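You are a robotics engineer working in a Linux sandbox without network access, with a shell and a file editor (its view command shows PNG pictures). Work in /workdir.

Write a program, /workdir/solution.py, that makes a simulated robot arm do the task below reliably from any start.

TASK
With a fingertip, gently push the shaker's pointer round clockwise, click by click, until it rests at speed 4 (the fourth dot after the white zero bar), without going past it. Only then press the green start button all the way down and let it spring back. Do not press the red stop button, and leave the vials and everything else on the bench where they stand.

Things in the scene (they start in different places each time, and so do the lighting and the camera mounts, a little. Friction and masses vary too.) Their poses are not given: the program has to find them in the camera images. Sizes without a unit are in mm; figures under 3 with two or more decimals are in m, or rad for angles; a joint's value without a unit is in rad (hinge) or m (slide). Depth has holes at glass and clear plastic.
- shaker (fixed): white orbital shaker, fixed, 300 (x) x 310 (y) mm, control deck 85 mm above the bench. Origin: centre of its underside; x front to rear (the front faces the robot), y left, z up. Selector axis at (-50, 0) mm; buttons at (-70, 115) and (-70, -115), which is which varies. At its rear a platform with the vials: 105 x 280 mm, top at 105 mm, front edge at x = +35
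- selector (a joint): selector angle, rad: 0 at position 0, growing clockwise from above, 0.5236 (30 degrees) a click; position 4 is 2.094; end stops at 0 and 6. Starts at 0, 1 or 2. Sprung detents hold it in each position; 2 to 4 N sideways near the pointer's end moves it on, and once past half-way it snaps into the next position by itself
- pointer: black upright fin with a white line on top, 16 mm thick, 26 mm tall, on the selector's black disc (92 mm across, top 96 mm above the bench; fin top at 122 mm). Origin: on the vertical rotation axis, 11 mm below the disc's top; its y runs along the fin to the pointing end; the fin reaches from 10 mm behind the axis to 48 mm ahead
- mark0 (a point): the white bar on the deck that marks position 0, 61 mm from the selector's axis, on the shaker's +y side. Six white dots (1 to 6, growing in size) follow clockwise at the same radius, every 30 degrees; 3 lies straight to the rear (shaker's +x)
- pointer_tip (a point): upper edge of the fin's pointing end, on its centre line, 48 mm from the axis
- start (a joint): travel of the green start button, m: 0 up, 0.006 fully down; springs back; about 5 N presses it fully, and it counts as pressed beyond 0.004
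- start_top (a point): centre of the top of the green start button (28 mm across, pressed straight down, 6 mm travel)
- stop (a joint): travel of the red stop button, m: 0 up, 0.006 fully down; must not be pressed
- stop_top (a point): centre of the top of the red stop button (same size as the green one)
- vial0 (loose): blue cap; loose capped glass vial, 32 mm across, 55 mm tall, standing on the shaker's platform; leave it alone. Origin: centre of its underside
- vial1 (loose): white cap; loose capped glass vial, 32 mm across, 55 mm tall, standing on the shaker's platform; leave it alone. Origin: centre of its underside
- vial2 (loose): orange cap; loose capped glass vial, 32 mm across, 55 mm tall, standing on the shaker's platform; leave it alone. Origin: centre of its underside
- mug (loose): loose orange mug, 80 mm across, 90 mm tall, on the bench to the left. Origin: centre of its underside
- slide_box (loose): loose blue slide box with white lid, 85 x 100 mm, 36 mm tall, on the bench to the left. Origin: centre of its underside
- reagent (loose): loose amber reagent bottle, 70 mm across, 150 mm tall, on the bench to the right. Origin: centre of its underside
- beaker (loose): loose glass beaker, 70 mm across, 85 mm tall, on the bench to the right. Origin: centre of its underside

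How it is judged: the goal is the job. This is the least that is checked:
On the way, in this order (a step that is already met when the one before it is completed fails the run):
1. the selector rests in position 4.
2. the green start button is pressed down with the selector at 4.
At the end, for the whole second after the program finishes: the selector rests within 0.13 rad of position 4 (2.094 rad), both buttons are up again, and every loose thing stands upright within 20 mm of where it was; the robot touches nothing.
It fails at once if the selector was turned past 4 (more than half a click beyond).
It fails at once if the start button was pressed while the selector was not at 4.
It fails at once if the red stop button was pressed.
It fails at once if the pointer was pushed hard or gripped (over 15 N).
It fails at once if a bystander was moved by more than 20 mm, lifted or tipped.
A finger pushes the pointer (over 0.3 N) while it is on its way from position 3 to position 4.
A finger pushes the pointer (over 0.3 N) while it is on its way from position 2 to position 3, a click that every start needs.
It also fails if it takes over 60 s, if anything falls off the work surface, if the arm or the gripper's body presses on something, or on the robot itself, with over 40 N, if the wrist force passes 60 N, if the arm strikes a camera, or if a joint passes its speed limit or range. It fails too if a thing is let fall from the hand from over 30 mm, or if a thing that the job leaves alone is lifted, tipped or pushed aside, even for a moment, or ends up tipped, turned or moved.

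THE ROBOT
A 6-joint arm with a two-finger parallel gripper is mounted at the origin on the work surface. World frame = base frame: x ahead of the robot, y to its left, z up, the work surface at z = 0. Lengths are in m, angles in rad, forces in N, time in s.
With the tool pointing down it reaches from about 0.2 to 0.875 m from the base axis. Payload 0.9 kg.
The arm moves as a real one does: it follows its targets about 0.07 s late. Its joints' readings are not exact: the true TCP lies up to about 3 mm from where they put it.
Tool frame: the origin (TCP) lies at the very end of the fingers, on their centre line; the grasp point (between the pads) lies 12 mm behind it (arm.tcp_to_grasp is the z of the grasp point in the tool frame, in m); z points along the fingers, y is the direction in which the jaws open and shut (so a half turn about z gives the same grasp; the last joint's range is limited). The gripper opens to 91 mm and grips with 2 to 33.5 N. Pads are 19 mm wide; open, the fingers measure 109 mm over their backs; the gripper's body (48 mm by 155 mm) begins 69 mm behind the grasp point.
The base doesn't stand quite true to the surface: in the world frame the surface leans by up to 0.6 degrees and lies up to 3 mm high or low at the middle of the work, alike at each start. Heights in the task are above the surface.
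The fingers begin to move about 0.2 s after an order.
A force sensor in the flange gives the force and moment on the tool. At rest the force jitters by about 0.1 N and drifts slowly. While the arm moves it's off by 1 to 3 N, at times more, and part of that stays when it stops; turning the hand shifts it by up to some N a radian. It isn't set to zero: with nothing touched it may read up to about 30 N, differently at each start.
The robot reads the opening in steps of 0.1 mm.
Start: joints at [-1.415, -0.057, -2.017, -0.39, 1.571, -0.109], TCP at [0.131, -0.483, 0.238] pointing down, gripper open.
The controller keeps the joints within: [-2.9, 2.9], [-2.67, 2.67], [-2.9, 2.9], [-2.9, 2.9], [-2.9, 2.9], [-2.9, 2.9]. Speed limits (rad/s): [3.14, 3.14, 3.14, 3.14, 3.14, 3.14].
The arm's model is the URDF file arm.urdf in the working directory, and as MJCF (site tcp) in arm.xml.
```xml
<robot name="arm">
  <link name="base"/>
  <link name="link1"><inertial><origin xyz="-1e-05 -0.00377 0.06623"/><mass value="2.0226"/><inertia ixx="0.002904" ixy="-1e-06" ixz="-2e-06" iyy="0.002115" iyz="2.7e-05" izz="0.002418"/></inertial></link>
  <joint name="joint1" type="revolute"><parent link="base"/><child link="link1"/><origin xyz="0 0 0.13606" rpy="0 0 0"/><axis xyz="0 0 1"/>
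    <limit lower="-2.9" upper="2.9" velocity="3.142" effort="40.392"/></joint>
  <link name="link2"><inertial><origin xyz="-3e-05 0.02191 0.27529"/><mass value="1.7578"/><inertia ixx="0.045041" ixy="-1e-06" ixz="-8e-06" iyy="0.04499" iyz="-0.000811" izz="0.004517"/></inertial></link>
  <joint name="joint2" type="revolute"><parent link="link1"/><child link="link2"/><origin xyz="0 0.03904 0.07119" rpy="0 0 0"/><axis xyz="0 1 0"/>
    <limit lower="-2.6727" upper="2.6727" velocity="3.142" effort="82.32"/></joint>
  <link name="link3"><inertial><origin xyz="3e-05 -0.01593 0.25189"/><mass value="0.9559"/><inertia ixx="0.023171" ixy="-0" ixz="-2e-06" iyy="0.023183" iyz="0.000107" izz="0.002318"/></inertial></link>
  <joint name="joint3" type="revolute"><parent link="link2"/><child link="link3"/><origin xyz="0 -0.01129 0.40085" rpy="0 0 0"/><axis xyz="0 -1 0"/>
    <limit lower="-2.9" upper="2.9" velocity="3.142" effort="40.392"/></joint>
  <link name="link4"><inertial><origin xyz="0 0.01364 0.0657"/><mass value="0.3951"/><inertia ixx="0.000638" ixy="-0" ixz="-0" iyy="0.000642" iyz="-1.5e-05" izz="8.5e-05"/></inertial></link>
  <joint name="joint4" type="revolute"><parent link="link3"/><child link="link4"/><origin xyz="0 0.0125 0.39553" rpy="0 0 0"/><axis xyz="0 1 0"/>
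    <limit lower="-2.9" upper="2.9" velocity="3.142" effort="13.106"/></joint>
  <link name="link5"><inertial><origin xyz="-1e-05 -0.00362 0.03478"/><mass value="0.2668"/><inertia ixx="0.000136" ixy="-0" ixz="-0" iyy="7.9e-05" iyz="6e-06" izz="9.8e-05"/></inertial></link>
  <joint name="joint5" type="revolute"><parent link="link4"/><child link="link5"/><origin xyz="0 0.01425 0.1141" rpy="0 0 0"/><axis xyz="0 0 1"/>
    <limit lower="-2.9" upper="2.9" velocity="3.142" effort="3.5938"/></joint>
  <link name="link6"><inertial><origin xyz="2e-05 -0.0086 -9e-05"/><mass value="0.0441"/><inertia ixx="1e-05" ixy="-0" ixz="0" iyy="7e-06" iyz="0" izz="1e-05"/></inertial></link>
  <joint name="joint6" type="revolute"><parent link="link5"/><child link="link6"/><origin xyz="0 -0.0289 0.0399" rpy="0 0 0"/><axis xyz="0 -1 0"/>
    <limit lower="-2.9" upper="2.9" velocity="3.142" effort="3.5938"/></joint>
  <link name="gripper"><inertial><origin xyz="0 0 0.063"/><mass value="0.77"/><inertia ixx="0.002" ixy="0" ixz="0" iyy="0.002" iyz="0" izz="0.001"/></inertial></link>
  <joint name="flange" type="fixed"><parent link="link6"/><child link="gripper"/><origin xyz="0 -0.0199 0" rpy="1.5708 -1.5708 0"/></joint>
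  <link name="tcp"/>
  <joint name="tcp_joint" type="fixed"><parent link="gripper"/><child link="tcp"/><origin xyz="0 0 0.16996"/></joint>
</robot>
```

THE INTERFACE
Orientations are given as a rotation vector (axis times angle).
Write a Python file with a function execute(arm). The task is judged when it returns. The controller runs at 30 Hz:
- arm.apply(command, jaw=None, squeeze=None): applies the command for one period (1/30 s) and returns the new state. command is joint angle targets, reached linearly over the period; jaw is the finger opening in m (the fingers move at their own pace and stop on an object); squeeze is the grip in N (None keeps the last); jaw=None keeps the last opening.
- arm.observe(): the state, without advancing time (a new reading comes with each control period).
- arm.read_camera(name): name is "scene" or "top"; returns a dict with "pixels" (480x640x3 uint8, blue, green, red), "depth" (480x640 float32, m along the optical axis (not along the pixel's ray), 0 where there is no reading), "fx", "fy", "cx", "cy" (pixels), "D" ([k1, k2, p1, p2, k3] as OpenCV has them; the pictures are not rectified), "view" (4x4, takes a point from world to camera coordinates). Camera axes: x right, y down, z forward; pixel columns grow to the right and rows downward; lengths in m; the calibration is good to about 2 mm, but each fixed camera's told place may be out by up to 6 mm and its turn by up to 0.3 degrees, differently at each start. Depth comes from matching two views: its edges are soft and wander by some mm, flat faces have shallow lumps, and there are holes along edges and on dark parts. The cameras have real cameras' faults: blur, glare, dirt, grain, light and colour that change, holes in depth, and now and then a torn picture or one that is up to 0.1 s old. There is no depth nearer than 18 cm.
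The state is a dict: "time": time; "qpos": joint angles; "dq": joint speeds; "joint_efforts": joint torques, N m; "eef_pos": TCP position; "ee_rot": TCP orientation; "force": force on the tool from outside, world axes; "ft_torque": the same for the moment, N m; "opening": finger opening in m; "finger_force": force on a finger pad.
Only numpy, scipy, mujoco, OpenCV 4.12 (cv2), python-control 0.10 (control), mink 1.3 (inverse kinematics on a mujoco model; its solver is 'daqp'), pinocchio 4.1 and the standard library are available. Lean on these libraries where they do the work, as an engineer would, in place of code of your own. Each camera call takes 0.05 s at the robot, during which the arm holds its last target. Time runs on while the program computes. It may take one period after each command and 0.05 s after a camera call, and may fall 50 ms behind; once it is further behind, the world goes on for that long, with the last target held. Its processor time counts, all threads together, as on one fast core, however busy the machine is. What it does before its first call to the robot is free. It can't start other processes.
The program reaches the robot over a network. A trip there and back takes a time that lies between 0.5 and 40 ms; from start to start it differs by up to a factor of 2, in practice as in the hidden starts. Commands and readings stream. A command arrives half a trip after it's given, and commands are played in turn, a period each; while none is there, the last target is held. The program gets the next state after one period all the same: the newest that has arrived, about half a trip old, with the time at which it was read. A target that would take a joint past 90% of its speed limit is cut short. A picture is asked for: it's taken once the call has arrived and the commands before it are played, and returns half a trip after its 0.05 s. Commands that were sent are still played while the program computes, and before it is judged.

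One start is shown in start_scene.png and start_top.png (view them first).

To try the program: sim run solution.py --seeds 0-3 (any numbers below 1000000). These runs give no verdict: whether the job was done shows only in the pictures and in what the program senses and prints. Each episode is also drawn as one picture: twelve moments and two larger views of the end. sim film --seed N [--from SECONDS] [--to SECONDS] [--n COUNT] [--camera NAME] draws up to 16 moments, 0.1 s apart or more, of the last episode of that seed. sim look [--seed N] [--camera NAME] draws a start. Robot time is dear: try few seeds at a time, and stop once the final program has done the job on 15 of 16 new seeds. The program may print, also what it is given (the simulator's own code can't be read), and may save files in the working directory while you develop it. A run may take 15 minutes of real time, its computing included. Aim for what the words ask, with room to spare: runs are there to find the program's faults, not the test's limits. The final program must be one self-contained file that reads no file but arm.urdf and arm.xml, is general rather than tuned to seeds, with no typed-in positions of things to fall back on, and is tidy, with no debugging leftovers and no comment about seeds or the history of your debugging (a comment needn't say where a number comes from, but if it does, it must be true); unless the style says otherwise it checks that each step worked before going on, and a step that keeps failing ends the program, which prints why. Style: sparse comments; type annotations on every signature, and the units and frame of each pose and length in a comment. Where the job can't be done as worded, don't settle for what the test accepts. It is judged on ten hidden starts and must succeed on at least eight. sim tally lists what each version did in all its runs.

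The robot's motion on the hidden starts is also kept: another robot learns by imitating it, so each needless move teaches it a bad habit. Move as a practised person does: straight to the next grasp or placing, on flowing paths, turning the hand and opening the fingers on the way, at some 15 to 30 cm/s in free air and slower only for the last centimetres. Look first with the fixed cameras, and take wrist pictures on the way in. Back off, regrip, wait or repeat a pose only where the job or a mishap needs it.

View /workdir/start_scene.png

View /workdir/start_top.png

```bash
cd /workdir; ls -la; cat arm.xml; sim --help; sim run --help; sim look --help; sim film --help
```

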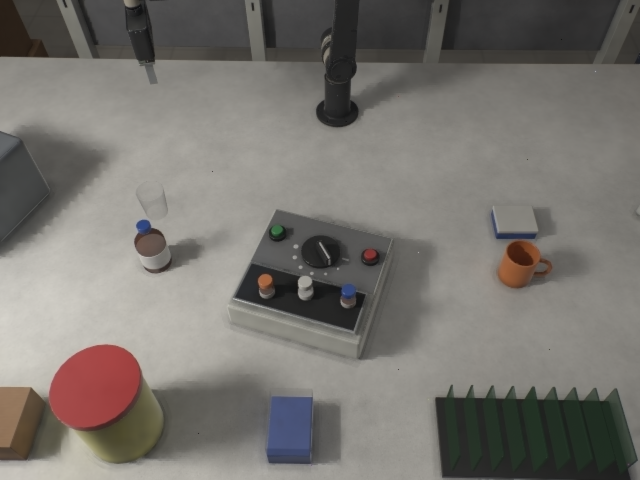

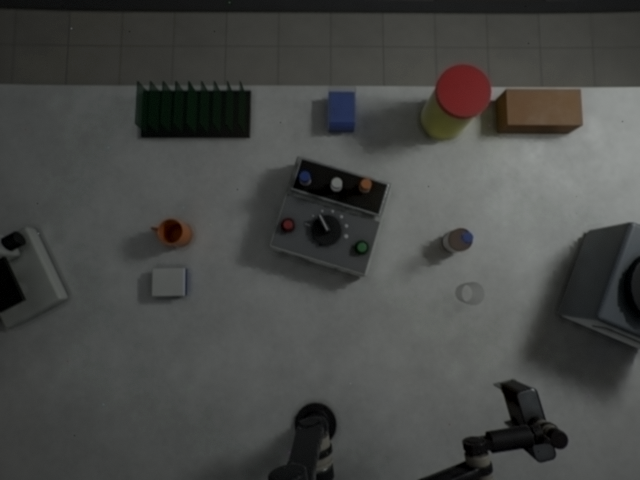

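```text
total 556
drwxr-xr-x  3 agent agent   4096 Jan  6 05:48 .
drwxr-xr-x 23 root  root    4096 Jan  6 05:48 ..
-rw-r--r--  1 agent agent   3027 Jan  1  1970 arm.urdf
-rw-r--r--  1 agent agent   2070 Jan  1  1970 arm.xml
drwxr-xr-x  2 agent agent   4096 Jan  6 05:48 pics
-rw-r--r--  1 agent agent 262444 Jan  1  1970 start_scene.png
-rw-r--r--  1 agent agent 282126 Jan  1  1970 start_top.png
<mujoco model="arm">
  <compiler angle="radian" eulerseq="XYZ"/>
  <worldbody>
    <body name="link1" pos="0 0 0.13606" euler="0 0 0">
      <joint name="joint1" axis="0 0 1" range="-2.9 2.9" armature="0.183"/>
      <inertial pos="-1e-05 -0.00377 0.06623" mass="2.0226" fullinertia="0.002904 0.002115 0.002418 -1e-06 -2e-06 2.7e-05"/>
      <body name="link2" pos="0 0.03904 0.07119" euler="0 0 0">
        <joint name="joint2" axis="0 1 0" range="-2.6727 2.6727" armature="0.322"/>
        <inertial pos="-3e-05 0.02191 0.27529" mass="1.7578" fullinertia="0.045041 0.04499 0.004517 -1e-06 -8e-06 -0.000811"/>
        <body name="link3" pos="0 -0.01129 0.40085" euler="0 0 0">
          <joint name="joint3" axis="0 -1 0" range="-2.9 2.9" armature="0.103"/>
          <inertial pos="3e-05 -0.01593 0.25189" mass="0.9559" fullinertia="0.023171 0.023183 0.002318 -0 -2e-06 0.000107"/>
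          <body name="link4" pos="0 0.0125 0.39553" euler="0 0 0">
            <joint name="joint4" axis="0 1 0" range="-2.9 2.9" armature="0.0243"/>
            <inertial pos="0 0.01364 0.0657" mass="0.3951" fullinertia="0.000638 0.000642 8.5e-05 -0 -0 -1.5e-05"/>
            <body name="link5" pos="0 0.01425 0.1141" euler="0 0 0">
              <joint name="joint5" axis="0 0 1" range="-2.9 2.9" armature="0.00705"/>
              <inertial pos="-1e-05 -0.00362 0.03478" mass="0.2668" fullinertia="0.000136 7.9e-05 9.8e-05 -0 -0 6e-06"/>
              <body name="link6" pos="0 -0.0289 0.0399" euler="0 0 0">
                <joint name="joint6" axis="0 -1 0" range="-2.9 2.9" armature="0.00328"/>
                <inertial pos="2e-05 -0.0086 -9e-05" mass="0.0441" fullinertia="1e-05 7e-06 1e-05 -0 0 0"/>
                <body name="gripper" pos="0 -0.0199 0" euler="1.5708 -1.5708 0">
                  <inertial pos="0 0 0.063" mass="0.77" diaginertia="0.002 0.002 0.001"/>
                  <site name="tcp" pos="0 0 0.16996"/>
                </body>
              </body>
            </body>
          </body>
        </body>
      </body>
    </body>
  </worldbody>
</mujoco>usage: sim [-h] {run,look,film,tally} ...

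positional arguments:
  {run,look,film,tally}

options:
  -h, --help            show this help message and exit
usage: sim run [-h] [--seeds SEEDS] [--film] program

positional arguments:
  program

options:
  -h, --help     show this help message and exit
  --seeds SEEDS
  --film
usage: sim look [-h] [--seed SEED] [--camera CAMERA]

options:
  -h, --help       show this help message and exit
  --seed SEED
  --camera CAMERA
usage: sim film [-h] [--seed SEED] [--from START] [--to STOP] [--n N]
                [--camera CAMERA]

options:
  -h, --help       show this help message and exit
  --seed SEED
  --from START
  --to STOP
  --n N
  --camera CAMERA
```

```bash
cd /workdir; mkdir -p data; cat > capture.py <<'E'
import pickle, time, numpy as np
def execute(arm):
    s=arm.observe(); fr=[]
    for i in range(4):
        for n in ("top","scene"):
            fr.append((n,arm.read_camera(n)))
    print(s, arm.tcp_to_grasp, [a for a in dir(arm) if a[0]!='_'])
    for n,c in fr[:2]: print(n,{k:v for k,v in c.items() if k not in('pixels','depth')})
    tag=int(fr[0][1]['pixels'].astype(np.int64).sum()%100000)
    print('tag',tag)
    pickle.dump((s,fr),open(f'data/cap_{tag}.pkl','wb'))
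E
sim run capture.py --seeds 0-5; ls data pics; sim tally
```

```text
seed 0: ran (1.78 s)
  peaks (forces smoothed over 0.04 s; joint_speed as a share of its limit): {'wrist_N': 0.01, 'joint_speed': 0.0}
  printed:
    {'time': 0.0, 'qpos': array([-1.41652058, -0.05709865, -2.02000717, -0.38686057,  1.56775929,
           -0.10913853]), 'dq': array([ 0.0019846 , -0.00111855, -0.00392475, -0.00169224, -0.00318578,
            0.00029229]), 'joint_efforts': array([ 7.05547091e-02, -1.01172680e+01,  9.39993825e+00, -1.97182747e+00,
            3.28670255e-02,  2.25398482e-03]), 'eef_pos': array([ 0.12933456, -0.48132688,  0.23673373]), 'ee_rot': array([-2.49279542,  1.9095775 ,  0.0092553 ]), 'force': array([ 3.0055915 ,  5.52259273, -9.23412983]), 'ft_torque': array([ 0.18978859, -0.01535634,  0.05313386]), 'finger_force': 0.0, 'opening': 0.09125} -0.0115 ['Unreachable', 'apply', 'observe', 'read_camera', 'tcp_to_grasp']
    top {'fx': 423.28, 'fy': 423.28, 'cx': 319.5, 'cy': 239.5, 'D': array([-0.05,  0.06,  0.  ,  0.  ,  0.  ]), 'view': array([[-0.00732106, -0.99996996,  0.00254463, -0.00656017],
           [-0.9942496 ,  0.00700725, -0.10685797,  0.59200981],
           [ 0.10683693, -0.00331231, -0.99427104,  1.26842616],
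           [ 0.        ,  0.        ,  0.        ,  1.        ]])}
    scene {'fx': 604.5, 'fy': 604.5, 'cx': 332.2, 'cy': 239.0, 'D': array([0.0327, 0.    , 0.    , 0.    , 0.    ]), 'view': array([[-5.73727903e-03,  9.99971182e-01,  4.97184155e-03,
            -3.87603005e-03],
           [ 8.03093596e-01,  7.57003731e-03, -5.95804809e-01,
            -4.04734228e-01],
           [-5.95825276e-01,  5.74555678e-04, -8.03113884e-01,
             1.82434425e+00],
           [ 0.00000000e+00,  0.00000000e+00,  0.00000000e+00,
             1.00000000e+00]])}
    tag 87477
seed 1: ran (1.86 s)
  peaks (forces smoothed over 0.04 s; joint_speed as a share of its limit): {'wrist_N': 0.01, 'joint_speed': 0.0}
  printed:
    {'time': 0.0, 'qpos': array([-1.41651859, -0.05709682, -2.02000995, -0.38686256,  1.56775985,
           -0.10913326]), 'dq': array([-0.00054139,  0.0006621 , -0.00338599, -0.000324  ,  0.00384327,
            0.00347951]), 'joint_efforts': array([ 7.17764136e-02, -1.01246556e+01,  9.40272661e+00, -1.97099081e+00,
            3.90925600e-02,  5.24682685e-03]), 'eef_pos': array([ 0.12933556, -0.48132606,  0.23673169]), 'ee_rot': array([-2.49279054,  1.90958024,  0.00925767]), 'force': array([ 0.75218907, -5.44605723, -2.38603444]), 'ft_torque': array([ 0.01663741, -0.00202259,  0.01800501]), 'finger_force': 0.0, 'opening': 0.09125} -0.0115 ['Unreachable', 'apply', 'observe', 'read_camera', 'tcp_to_grasp']
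    top {'fx': 423.28, 'fy': 423.28, 'cx': 319.5, 'cy': 239.5, 'D': array([-0.05,  0.06,  0.  ,  0.  ,  0.  ]), 'view': array([[-2.00730735e-02, -9.99795164e-01, -2.58894210e-03,
             1.63118454e-02],
           [-9.93127960e-01,  2.02377047e-02, -1.15270508e-01,
             5.87735301e-01],
           [ 1.15299291e-01,  2.57317396e-04, -9.93330764e-01,
             1.28641216e+00],
           [ 0.00000000e+00,  0.00000000e+00,  0.00000000e+00,
             1.00000000e+00]])}
    scene {'fx': 604.5, 'fy': 604.5, 'cx': 332.2, 'cy': 239.0, 'D': array([0.0327, 0.    , 0.    , 0.    , 0.    ]), 'view': array([[ 0.02860651,  0.99957371,  0.00583725, -0.03183769],
           [ 0.79516603, -0.01921723, -0.60608719, -0.40645221],
           [-0.60571665,  0.02197962, -0.79537679,  1.80017198],
           [ 0.        ,  0.        ,  0.        ,  1.        ]])}
    tag 8026
seed 2: ran (1.83 s)
  peaks (forces smoothed over 0.04 s; joint_speed as a share of its limit): {'wrist_N': 0.01, 'joint_speed': 0.0}
  printed:
    {'time': 0.0, 'qpos': array([-1.4165159 , -0.05709676, -2.02000867, -0.38686076,  1.56775768,
           -0.10913166]), 'dq': array([-0.00099691, -0.00161852,  0.00205612,  0.00114596,  0.00207333,
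           -0.00239363]), 'joint_efforts': array([ 7.05749479e-02, -1.01296217e+01,  9.39971809e+00, -1.97193978e+00,
            3.33782254e-02, -4.05772869e-03]), 'eef_pos': array([ 0.1293364 , -0.48132587,  0.23673204]), 'ee_rot': array([-2.49279251,  1.90957959,  0.0092607 ]), 'force': array([-0.22699254, -1.92630123, -7.97270506]), 'ft_torque': array([ 0.03453285, -0.12153191,  0.02912223]), 'finger_force': 0.0, 'opening': 0.09125} -0.0115 ['Unreachable', 'apply', 'observe', 'read_camera', 'tcp_to_grasp']
    top {'fx': 423.28, 'fy': 423.28, 'cx': 319.5, 'cy': 239.5, 'D': array([-0.05,  0.06,  0.  ,  0.  ,  0.  ]), 'view': array([[ 0.01472847, -0.99957186,  0.02528197, -0.01970408],
           [-0.99365804, -0.0174509 , -0.11108178,  0.5947556 ],
           [ 0.11147541, -0.02348557, -0.99348964,  1.29268084],
           [ 0.        ,  0.        ,  0.        ,  1.        ]])}
    scene {'fx': 604.5, 'fy': 604.5, 'cx': 332.2, 'cy': 239.0, 'D': array([0.0327, 0.    , 0.    , 0.    , 0.    ]), 'view': array([[-0.00526773,  0.99990284, -0.01290565,  0.01111495],
           [ 0.80057908, -0.00351639, -0.59921679, -0.42090923],
           [-0.59920396, -0.0134885 , -0.80048278,  1.82604726],
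           [ 0.        ,  0.        ,  0.        ,  1.        ]])}
    tag 93599
seed 3: ran (1.86 s)
  peaks (forces smoothed over 0.04 s; joint_speed as a share of its limit): {'wrist_N': 0.01, 'joint_speed': 0.0}
  printed:
    {'time': 0.0, 'qpos': array([-1.41651784, -0.05709711, -2.02001066, -0.38686099,  1.56776253,
           -0.10913431]), 'dq': array([-0.00159846,  0.00184327,  0.00013301,  0.00187309, -0.00086162,
           -0.00153582]), 'joint_efforts': array([ 6.58596654e-02, -1.01379652e+01,  9.39844887e+00, -1.96561924e+00,
            3.60367436e-02, -8.07445037e-04]), 'eef_pos': array([ 0.12933641, -0.48132527,  0.23673122]), 'ee_rot': array([-2.49278962,  1.90957599,  0.00925701]), 'force': array([2.6617871 , 0.11434987, 0.49283283]), 'ft_torque': array([-0.00662694, -0.03361817,  0.02495478]), 'finger_force': 0.0, 'opening': 0.09125} -0.0115 ['Unreachable', 'apply', 'observe', 'read_camera', 'tcp_to_grasp']
    top {'fx': 423.28, 'fy': 423.28, 'cx': 319.5, 'cy': 239.5, 'D': array([-0.05,  0.06,  0.  ,  0.  ,  0.  ]), 'view': array([[ 0.02328937, -0.99970861, -0.0063485 ,  0.00210696],
           [-0.99625511, -0.02267907, -0.08343509,  0.57135632],
           [ 0.0832668 ,  0.00826788, -0.99649299,  1.30855687],
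           [ 0.        ,  0.        ,  0.        ,  1.        ]])}
    scene {'fx': 604.5, 'fy': 604.5, 'cx': 332.2, 'cy': 239.0, 'D': array([0.0327, 0.    , 0.    , 0.    , 0.    ]), 'view': array([[ 1.58320467e-04,  9.99981877e-01, -6.01840630e-03,
             1.04643862e-02],
           [ 8.01395591e-01, -3.72669258e-03, -5.98123080e-01,
            -4.22068076e-01],
           [-5.98134669e-01, -4.72842915e-03, -8.01381657e-01,
             1.82600421e+00],
           [ 0.00000000e+00,  0.00000000e+00,  0.00000000e+00,
             1.00000000e+00]])}
    tag 68401
seed 4: ran (1.83 s)
  peaks (forces smoothed over 0.04 s; joint_speed as a share of its limit): {'wrist_N': 0.01, 'joint_speed': 0.0}
  printed:
    {'time': 0.0, 'qpos': array([-1.41651812, -0.05709674, -2.02000923, -0.38685939,  1.56776027,
           -0.10913444]), 'dq': array([-0.00024123,  0.00088317, -0.00130573, -0.00180247, -0.00182596,
            0.00116119]), 'joint_efforts': array([ 6.95924380e-02, -1.01339929e+01,  9.39842364e+00, -1.96970564e+00,
            2.83398694e-02, -3.08245785e-03]), 'eef_pos': array([ 0.12933581, -0.48132557,  0.23673153]), 'ee_rot': array([-2.49279049,  1.90957692,  0.00926009]), 'force': array([-6.76640778, -0.67968702, -1.98134768]), 'ft_torque': array([-0.03479294,  0.1862574 ,  0.06320518]), 'finger_force': 0.0, 'opening': 0.09125} -0.0115 ['Unreachable', 'apply', 'observe', 'read_camera', 'tcp_to_grasp']
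    top {'fx': 423.28, 'fy': 423.28, 'cx': 319.5, 'cy': 239.5, 'D': array([-0.05,  0.06,  0.  ,  0.  ,  0.  ]), 'view': array([[ 0.01187464, -0.9998527 , -0.01239265,  0.00251551],
           [-0.9929727 , -0.01033172, -0.11789177,  0.59265906],
           [ 0.11774637,  0.01370548, -0.99294912,  1.28819702],
           [ 0.        ,  0.        ,  0.        ,  1.        ]])}
    scene {'fx': 604.5, 'fy': 604.5, 'cx': 332.2, 'cy': 239.0, 'D': array([0.0327, 0.    , 0.    , 0.    , 0.    ]), 'view': array([[ 6.48179797e-03,  9.99958386e-01, -6.41967590e-03,
            -2.31632251e-02],
           [ 7.88935924e-01, -9.05840496e-03, -6.14408702e-01,
            -3.82619086e-01],
           [-6.14441286e-01, -1.08223986e-03, -7.88961808e-01,
             1.83255053e+00],
           [ 0.00000000e+00,  0.00000000e+00,  0.00000000e+00,
             1.00000000e+00]])}
    tag 90487
seed 5: ran (1.8 s)
  peaks (forces smoothed over 0.04 s; joint_speed as a share of its limit): {'wrist_N': 0.01, 'joint_speed': 0.0}
  printed:
    {'time': 0.0, 'qpos': array([-1.41651769, -0.05709885, -2.02000975, -0.38686403,  1.56776064,
           -0.10913695]), 'dq': array([ 0.00115056,  0.00387326, -0.00204758, -0.00343222,  0.00098578,
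            0.00023486]), 'joint_efforts': array([ 7.01496995e-02, -1.01443184e+01,  9.39278077e+00, -1.96710898e+00,
            2.68277930e-02,  2.62334433e-03]), 'eef_pos': array([ 0.12933622, -0.48132625,  0.23673302]), 'ee_rot': array([-2.4927965 ,  1.90957574,  0.00925261]), 'force': array([ 1.15802374, -6.45720491, -1.30080968]), 'ft_torque': array([-0.44306144, -0.03922539, -0.20540722]), 'finger_force': 0.0, 'opening': 0.09125} -0.0115 ['Unreachable', 'apply', 'observe', 'read_camera', 'tcp_to_grasp']
    top {'fx': 423.28, 'fy': 423.28, 'cx': 319.5, 'cy': 239.5, 'D': array([-0.05,  0.06,  0.  ,  0.  ,  0.  ]), 'view': array([[-1.60321539e-02, -9.99733794e-01,  1.65924998e-02,
             8.80695437e-04],
           [-9.94596945e-01,  1.42431128e-02, -1.02830204e-01,
             5.80393059e-01],
           [ 1.02566501e-01, -1.81514393e-02, -9.94560525e-01,
             1.28391467e+00],
           [ 0.00000000e+00,  0.00000000e+00,  0.00000000e+00,
             1.00000000e+00]])}
    scene {'fx': 604.5, 'fy': 604.5, 'cx': 332.2, 'cy': 239.0, 'D': array([0.0327, 0.    , 0.    , 0.    , 0.    ]), 'view': array([[-1.41225288e-02,  9.99834838e-01,  1.14390274e-02,
             1.25131669e-02],
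           [ 8.01994871e-01,  1.81589215e-02, -5.97054839e-01,
            -4.14940185e-01],
           [-5.97163949e-01,  7.42117126e-04, -8.02118861e-01,
             1.81737764e+00],
           [ 0.00000000e+00,  0.00000000e+00,  0.00000000e+00,
             1.00000000e+00]])}
    tag 76112
6 run
data:
cap_68401.pkl
cap_76112.pkl
cap_8026.pkl
cap_87477.pkl
cap_90487.pkl
cap_93599.pkl

pics:
version 1, capture.py: 6 runs, on seeds 0-5; peak wrist force 0 N, highest fall 0 mm, largest shift of a thing to be left alone 0 mm
The program as it stands hasn't run.
```

```bash
cd /workdir; cat > ortho.py <<'E'
import pickle, numpy as np, cv2
tags=[87477,8026,93599,68401,90487,76112]
def proj(c,P):
    V=c['view'];p=P@V[:3,:3].T+V[:3,3]
    x=p[...,0]/p[...,2];y=p[...,1]/p[...,2];r=x*x+y*y;k=c['D'];f=1+k[0]*r+k[1]*r*r
    return (x*f*c['fx']+c['cx']).astype('f4'),(y*f*c['fy']+c['cy']).astype('f4')
def cloud(c):
    u,v=np.meshgrid(np.arange(640.),np.arange(480.))
    K=np.array([[c['fx'],0,c['cx']],[0,c['fy'],c['cy']],[0,0,1]])
    n=cv2.undistortPoints(np.stack([u,v],-1).reshape(-1,1,2),K,c['D']).reshape(480,640,2)
    p=np.dstack([n,np.ones((480,640))])*c['depth'][...,None];V=c['view']
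    return (p-V[:3,3])@V[:3,:3]
if __name__=='__main__':
  for part in (0,1):
    rows=[]
    for t in tags[part*3:part*3+3]:
        s,fr=pickle.load(open(f'data/cap_{t}.pkl','rb'));row=[]
        X,Y=np.meshgrid(np.linspace(.78,.32,460),np.linspace(.23,-.23,460),indexing='ij')
        P=np.dstack([X,Y,X*0+.085])
        for n,c in fr[:2]:
            u,v=proj(c,P);im=cv2.remap(c['pixels'],u,v,cv2.INTER_CUBIC)
            row.append(cv2.convertScaleAbs(im,alpha=150/np.median(im)))
            z=cloud(c)[...,2];z[c['depth']==0]=-1
            zz=cv2.remap(z.astype('f4'),u,v,cv2.INTER_NEAREST)
            col=cv2.applyColorMap(np.clip((zz-.06)/.07*255,0,255).astype('u1'),cv2.COLORMAP_JET);col[zz<-.5]=0
            row.append(col)
        rows.append(np.hstack(row))
    cv2.imwrite(f'data/o{part}.png',np.vstack(rows))
E
python3 ortho.py
```

View /workdir/data/o0.png

View /workdir/data/o1.png

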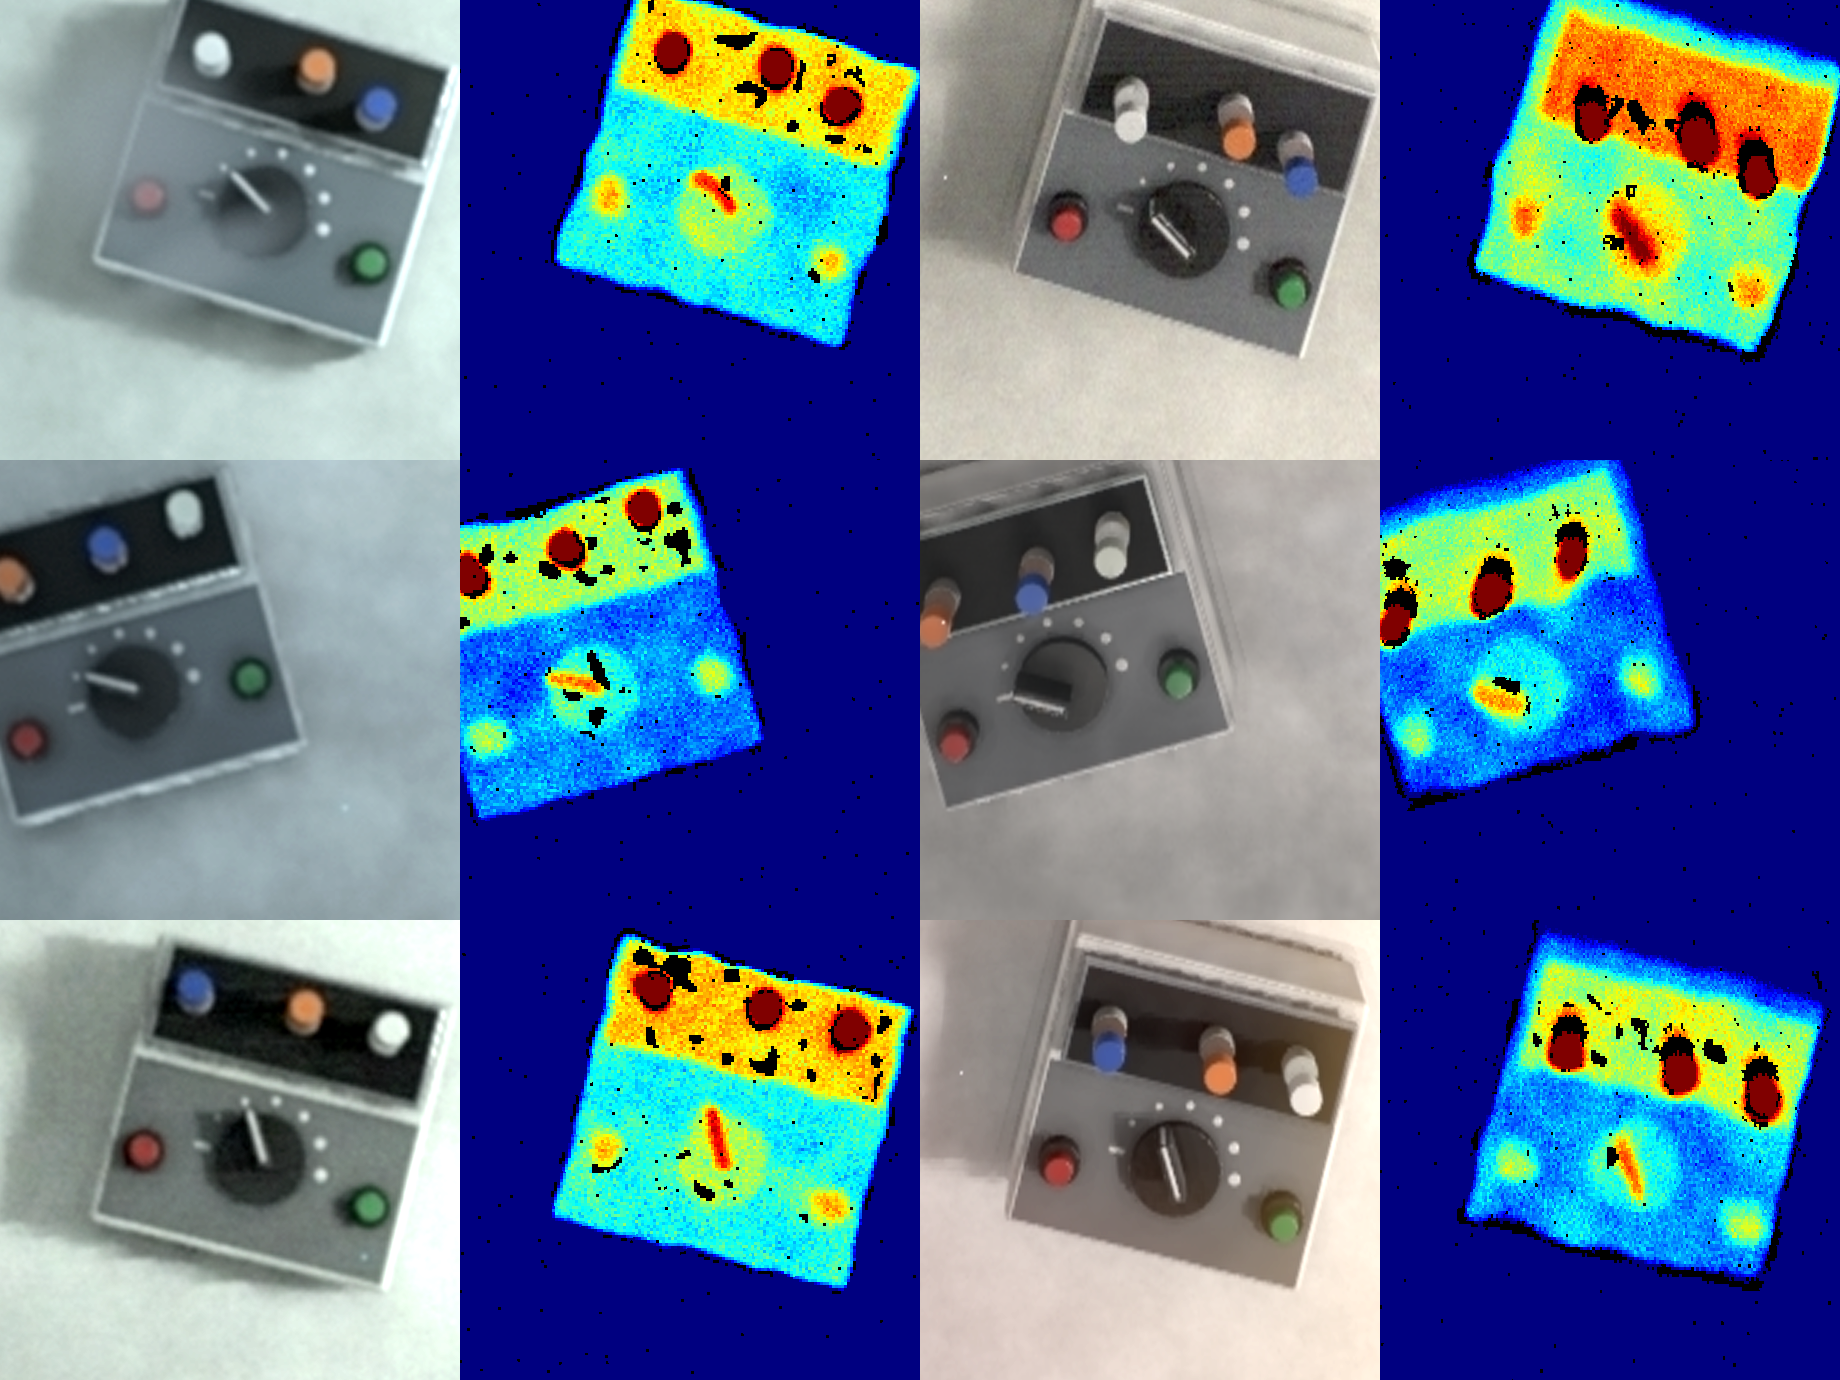

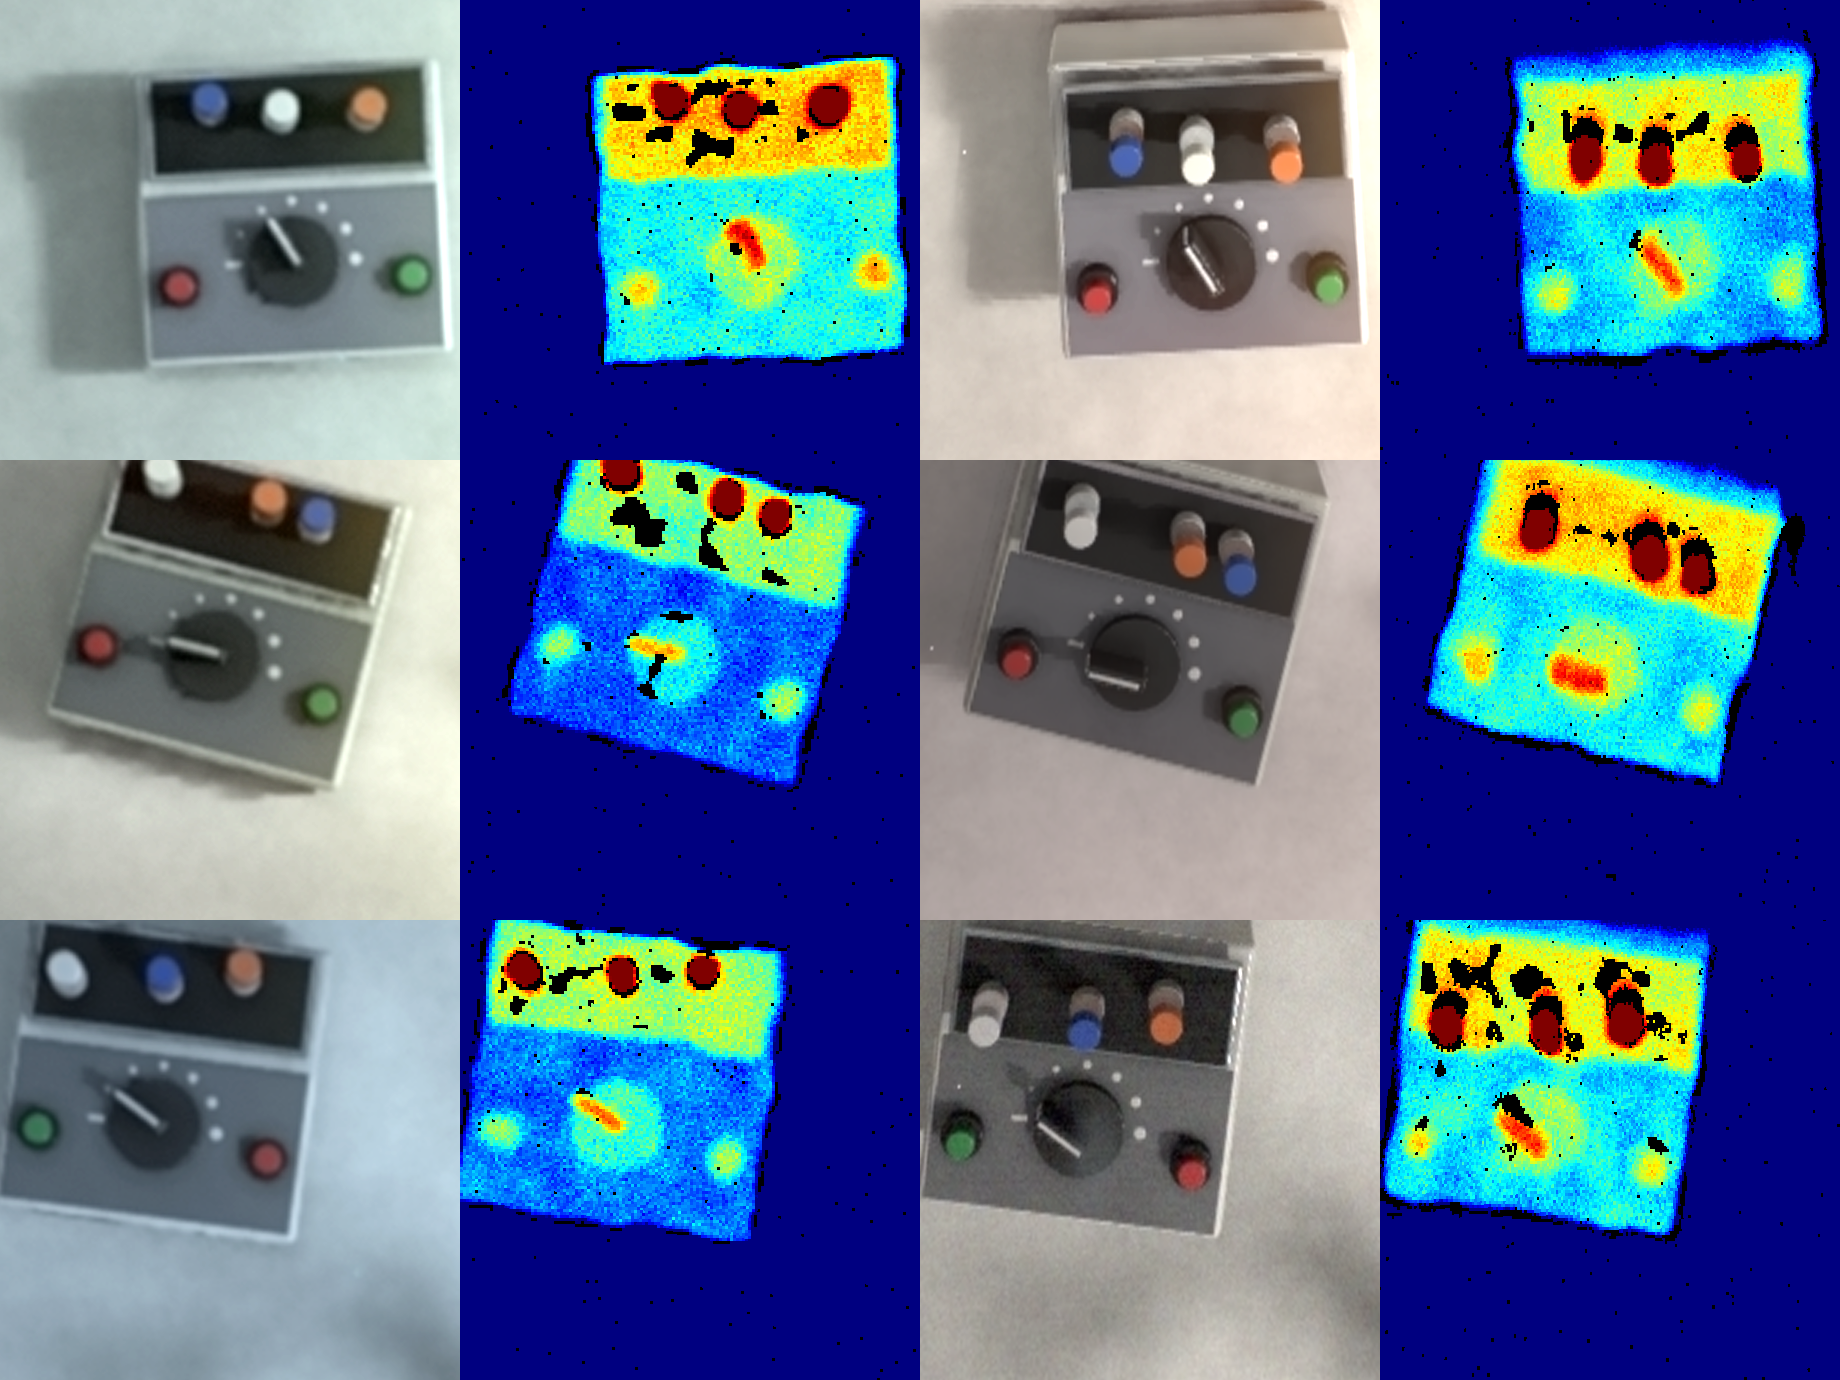

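```bash
cd /workdir; cat > an1.py <<'E'
from ortho import *
np.set_printoptions(precision=2,suppress=True,linewidth=150)
for t in tags:
    s,fr=pickle.load(open(f'data/cap_{t}.pkl','rb'))
    for n,c in fr[:4]:
        P=cloud(c)[c['depth']>0]
        P=P[(abs(P[:,2])<.025)&(P[:,0]>.05)&(P[:,0]<.9)&(abs(P[:,1])<.6)]
        A=np.c_[P[:,0]-.5,P[:,1],np.ones(len(P))];k=np.ones(len(P),bool)
        for i in range(4):
            w=np.linalg.lstsq(A[k],P[k,2],rcond=None)[0];r=P[:,2]-A@w;k=abs(r)<2.5*r[k].std()
        print(t,n,np.degrees(w[:2]),round(w[2]*1e3,1),round(r[k].std()*1e3,1))
ims=[]
for t in tags[:3]:
    s,fr=pickle.load(open(f'data/cap_{t}.pkl','rb'));row=[]
    for n,c in fr[:2]:
        z=cloud(c)[...,2];row.append(cv2.applyColorMap(np.clip((z+.02)/.04*255,0,255).astype('u1'),cv2.COLORMAP_JET))
    ims.append(np.hstack(row))
cv2.imwrite('data/o.png',np.vstack(ims))
E
python3 an1.py
```

View /workdir/data/o.png

```text
87477 top [-0.46  0.03] 1.6 3.0
87477 scene [-0.68  0.14] 9.9 3.5
87477 top [-0.46  0.03] 1.7 3.0
87477 scene [-0.69  0.13] 10.0 3.6
8026 top [-0.52  0.27] -7.7 3.2
8026 scene [-0.42  0.11] -8.7 3.4
8026 top [-0.53  0.25] -7.7 3.2
8026 scene [-0.42  0.13] -8.7 3.4
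93599 top [-0.27 -0.02] 2.7 3.2
93599 scene [-0.46  0.25] -5.1 3.5
93599 top [-0.26 -0.  ] 2.6 3.2
93599 scene [-0.48  0.25] -5.1 3.6
68401 top [-0.47 -0.25] 1.9 3.1
68401 scene [-0.38 -0.12] -2.9 3.6
68401 top [-0.49 -0.26] 2.0 3.2
68401 scene [-0.37 -0.16] -2.9 3.5
90487 top [-0.54 -0.04] -9.7 3.2
90487 scene [-0.61  0.02] 1.7 3.4
90487 top [-0.56 -0.03] -9.5 3.2
90487 scene [-0.63  0.04] 1.7 3.5
76112 top [-0.46 -0.02] -7.1 3.1
76112 scene [-0.62 -0.14] 0.3 3.5
76112 top [-0.45 -0.  ] -7.2 3.1
76112 scene [-0.57 -0.14] 0.2 3.5
```

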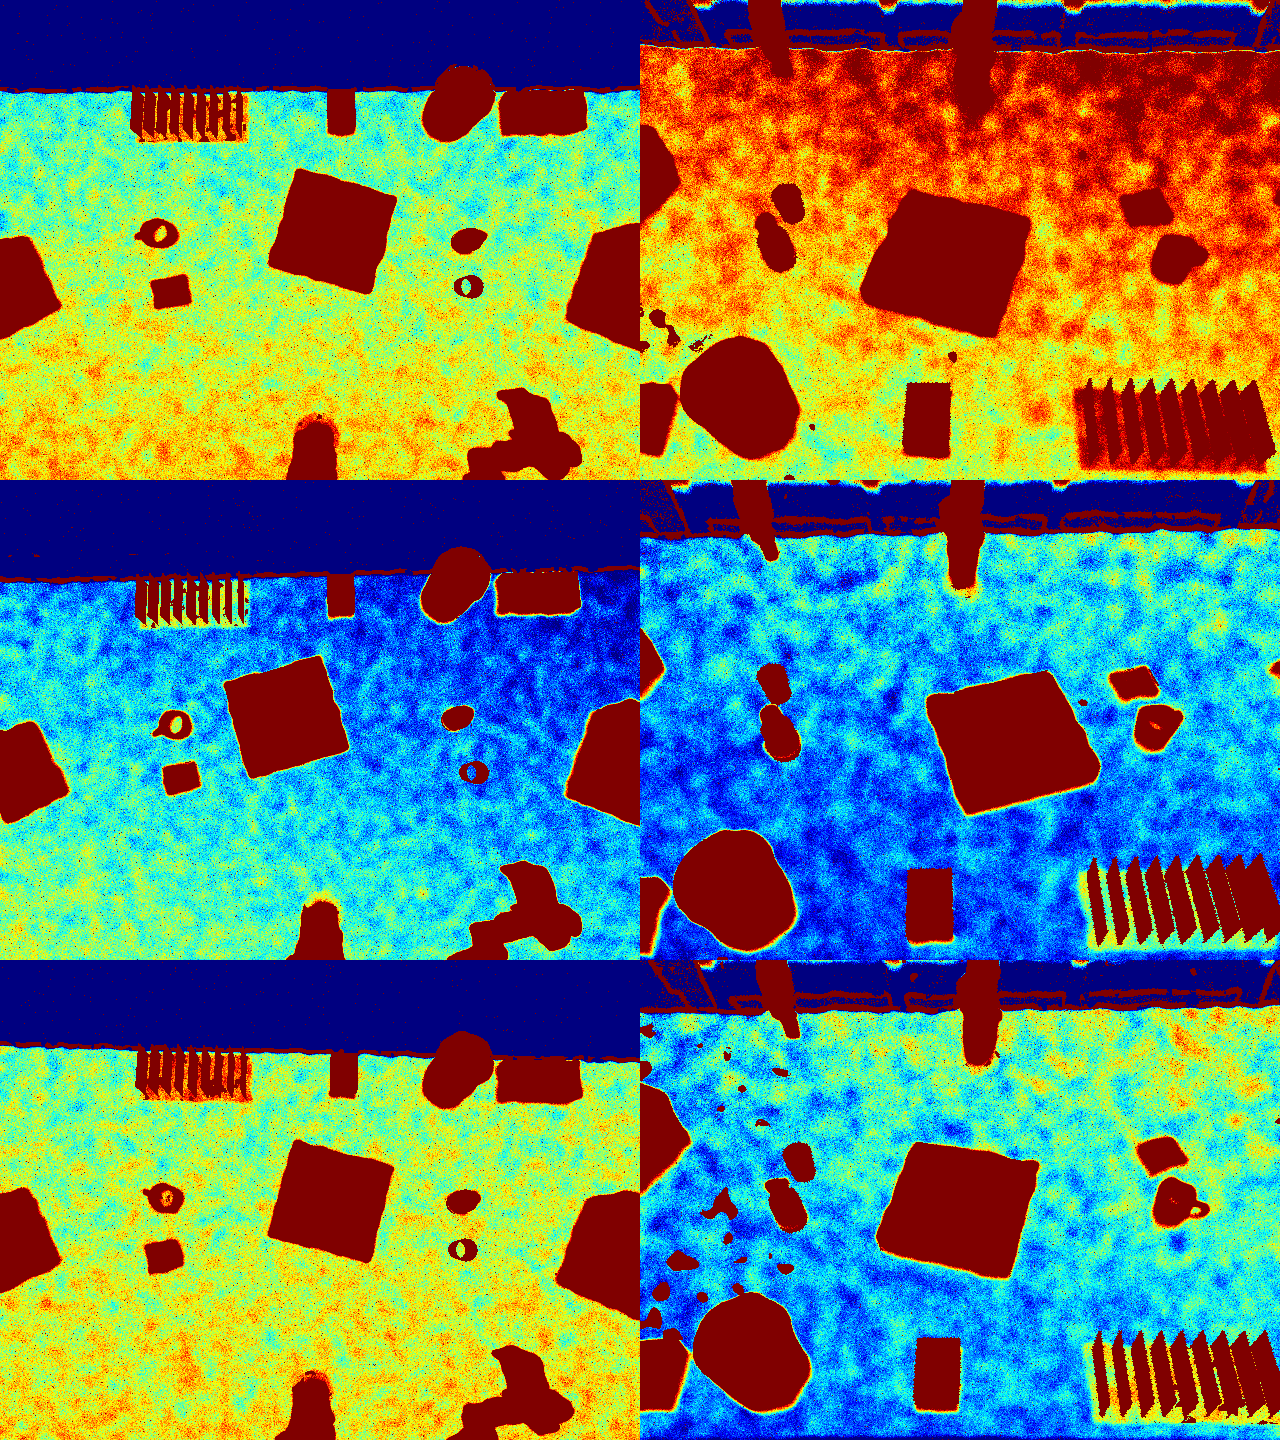

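```bash
cd /workdir; cat > percep.py <<'E'
from __future__ import annotations

from dataclasses import dataclass
from typing import Any

import cv2
import mujoco
import numpy as np
from scipy.interpolate import CubicSpline
from scipy.spatial.transform import Rotation

cv2.setNumThreads(1)

# Lengths in m, angles in rad. Dial frame: origin on the bench under the selector's axis,
# x to the shaker's rear, y to its left, z up. Dial angles run clockwise from the zero bar.
CLICK = np.pi / 6
GOAL = 4
SHAKER_SIZE = 0.305
AXIS_FROM_CENTRE = -0.050
DECK_Z, DISC_Z, FIN_Z, BUTTON_Z = 0.085, 0.096, 0.122, 0.100
DISC_RADIUS, MARK_RADIUS = 0.046, 0.061
BUTTONS = np.array([[-0.020, 0.115], [-0.020, -0.115]])
PIXEL = 0.001  # of the rectified views

Frame = dict[str, Any]


class Failure(Exception):
    """A step could not be completed."""


@dataclass
class Dial:
    xy: np.ndarray  # selector axis, world, m
    yaw: float  # of the dial frame in the world, rad

    def world(self, xy: np.ndarray, z: float) -> np.ndarray:
        """World points (m) of dial-frame points xy (m) at height z (m)."""
        c, s = np.cos(self.yaw), np.sin(self.yaw)
        flat = xy @ np.array([[c, s], [-s, c]]) + self.xy
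        return np.concatenate([flat, np.full(flat.shape[:-1] + (1,), z)], axis=-1)


def radial(angle: float | np.ndarray) -> np.ndarray:
    """Dial-frame unit vector at a dial angle (rad)."""
    return np.stack([np.sin(angle), np.cos(angle)], axis=-1)


def grid(half_x: int, half_y: int) -> np.ndarray:
    """Dial-frame xy (m) of each pixel of a rectified view; rows run along x."""
    return np.moveaxis(np.mgrid[-half_x:half_x + 1, -half_y:half_y + 1], 0, -1) * PIXEL


def sample(frame: Frame, points: np.ndarray) -> np.ndarray:
    """BGR colours at a 2-D array of world points (m)."""
    p = points @ frame["view"][:3, :3].T + frame["view"][:3, 3]
    x, y = p[..., 0] / p[..., 2], p[..., 1] / p[..., 2]
    k1, k2, p1, p2, k3 = frame["D"]
    r2 = x * x + y * y
    gain = 1 + r2 * (k1 + r2 * (k2 + r2 * k3))
    u = (x * gain + 2 * p1 * x * y + p2 * (r2 + 2 * x * x)) * frame["fx"] + frame["cx"]
    v = (y * gain + 2 * p2 * x * y + p1 * (r2 + 2 * y * y)) * frame["fy"] + frame["cy"]
    return cv2.remap(frame["pixels"], u.astype("f4"), v.astype("f4"), cv2.INTER_CUBIC).astype("f4")


def find_shaker(frame: Frame) -> Dial:
    """Rough dial pose from the square that stands at deck height in the depth picture."""
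    depth = frame["depth"][::3, ::3]
    v, u = np.mgrid[0:480:3, 0:640:3].astype("f4")
    k = np.array([[frame["fx"], 0, frame["cx"]], [0, frame["fy"], frame["cy"]], [0, 0, 1]])
    rays = cv2.undistortPoints(np.dstack([u, v]).reshape(-1, 1, 2), k, frame["D"])
    local = np.dstack([rays.reshape(*depth.shape, 2) * depth[..., None], depth])
    cloud = (local - frame["view"][:3, 3]) @ frame["view"][:3, :3]
    raised = (depth > 0) & (np.abs(cloud[..., 2] - DISC_Z) < 0.04)
    mask = cv2.morphologyEx(raised.astype("u1"), cv2.MORPH_OPEN, np.ones((2, 2)), anchor=(0, 0))
    count, labels, stats, _ = cv2.connectedComponentsWithStats(mask)
    found = []
    for label in range(1, count):
        if stats[label, cv2.CC_STAT_AREA] < 300:
            continue
        centre, size, degrees = cv2.minAreaRect(cloud[(labels == label) & raised, :2].astype("f4"))
        found.append((np.abs(np.array(size) - SHAKER_SIZE).max(), centre, degrees))
    if not found or min(found)[0] > 0.05:
        raise Failure("no shaker in the depth picture")
    _, centre, degrees = min(found)
    yaw = np.radians((degrees + 45) % 90 - 45)
    return Dial(np.array(centre) + AXIS_FROM_CENTRE * np.array([np.cos(yaw), np.sin(yaw)]), yaw)
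E
cat > an2.py <<'E'
from percep import *
from ortho import tags
import pickle
rows=[]
for t in tags:
    s,fr=pickle.load(open(f'data/cap_{t}.pkl','rb'));row=[]
    d=find_shaker(fr[0][1]);print(d)
    for n,c in fr[:2]:
        im=sample(c,d.world(grid(180,300)/2,DECK_Z))[::-1,::-1]
        row.append(cv2.convertScaleAbs(im,alpha=90/np.median(im)))
    rows.append(np.hstack(row))
cv2.imwrite('data/o.png',np.vstack(rows[:4]))
E
python3 an2.py
```

View /workdir/data/o.png

```text
Dial(xy=array([ 0.57518992, -0.02964648]), yaw=np.float64(-0.28487740969939457))
Dial(xy=array([0.55311961, 0.10246339]), yaw=np.float64(0.2656386674056349))
Dial(xy=array([ 0.54446677, -0.02544899]), yaw=np.float64(-0.23222844600323658))
Dial(xy=array([ 0.52362761, -0.05763146]), yaw=np.float64(0.02931106304660234))
Dial(xy=array([0.58853748, 0.02200322]), yaw=np.float64(-0.27647660119879414))
Dial(xy=array([0.58028124, 0.07992823]), yaw=np.float64(-0.12783133284963993))
```

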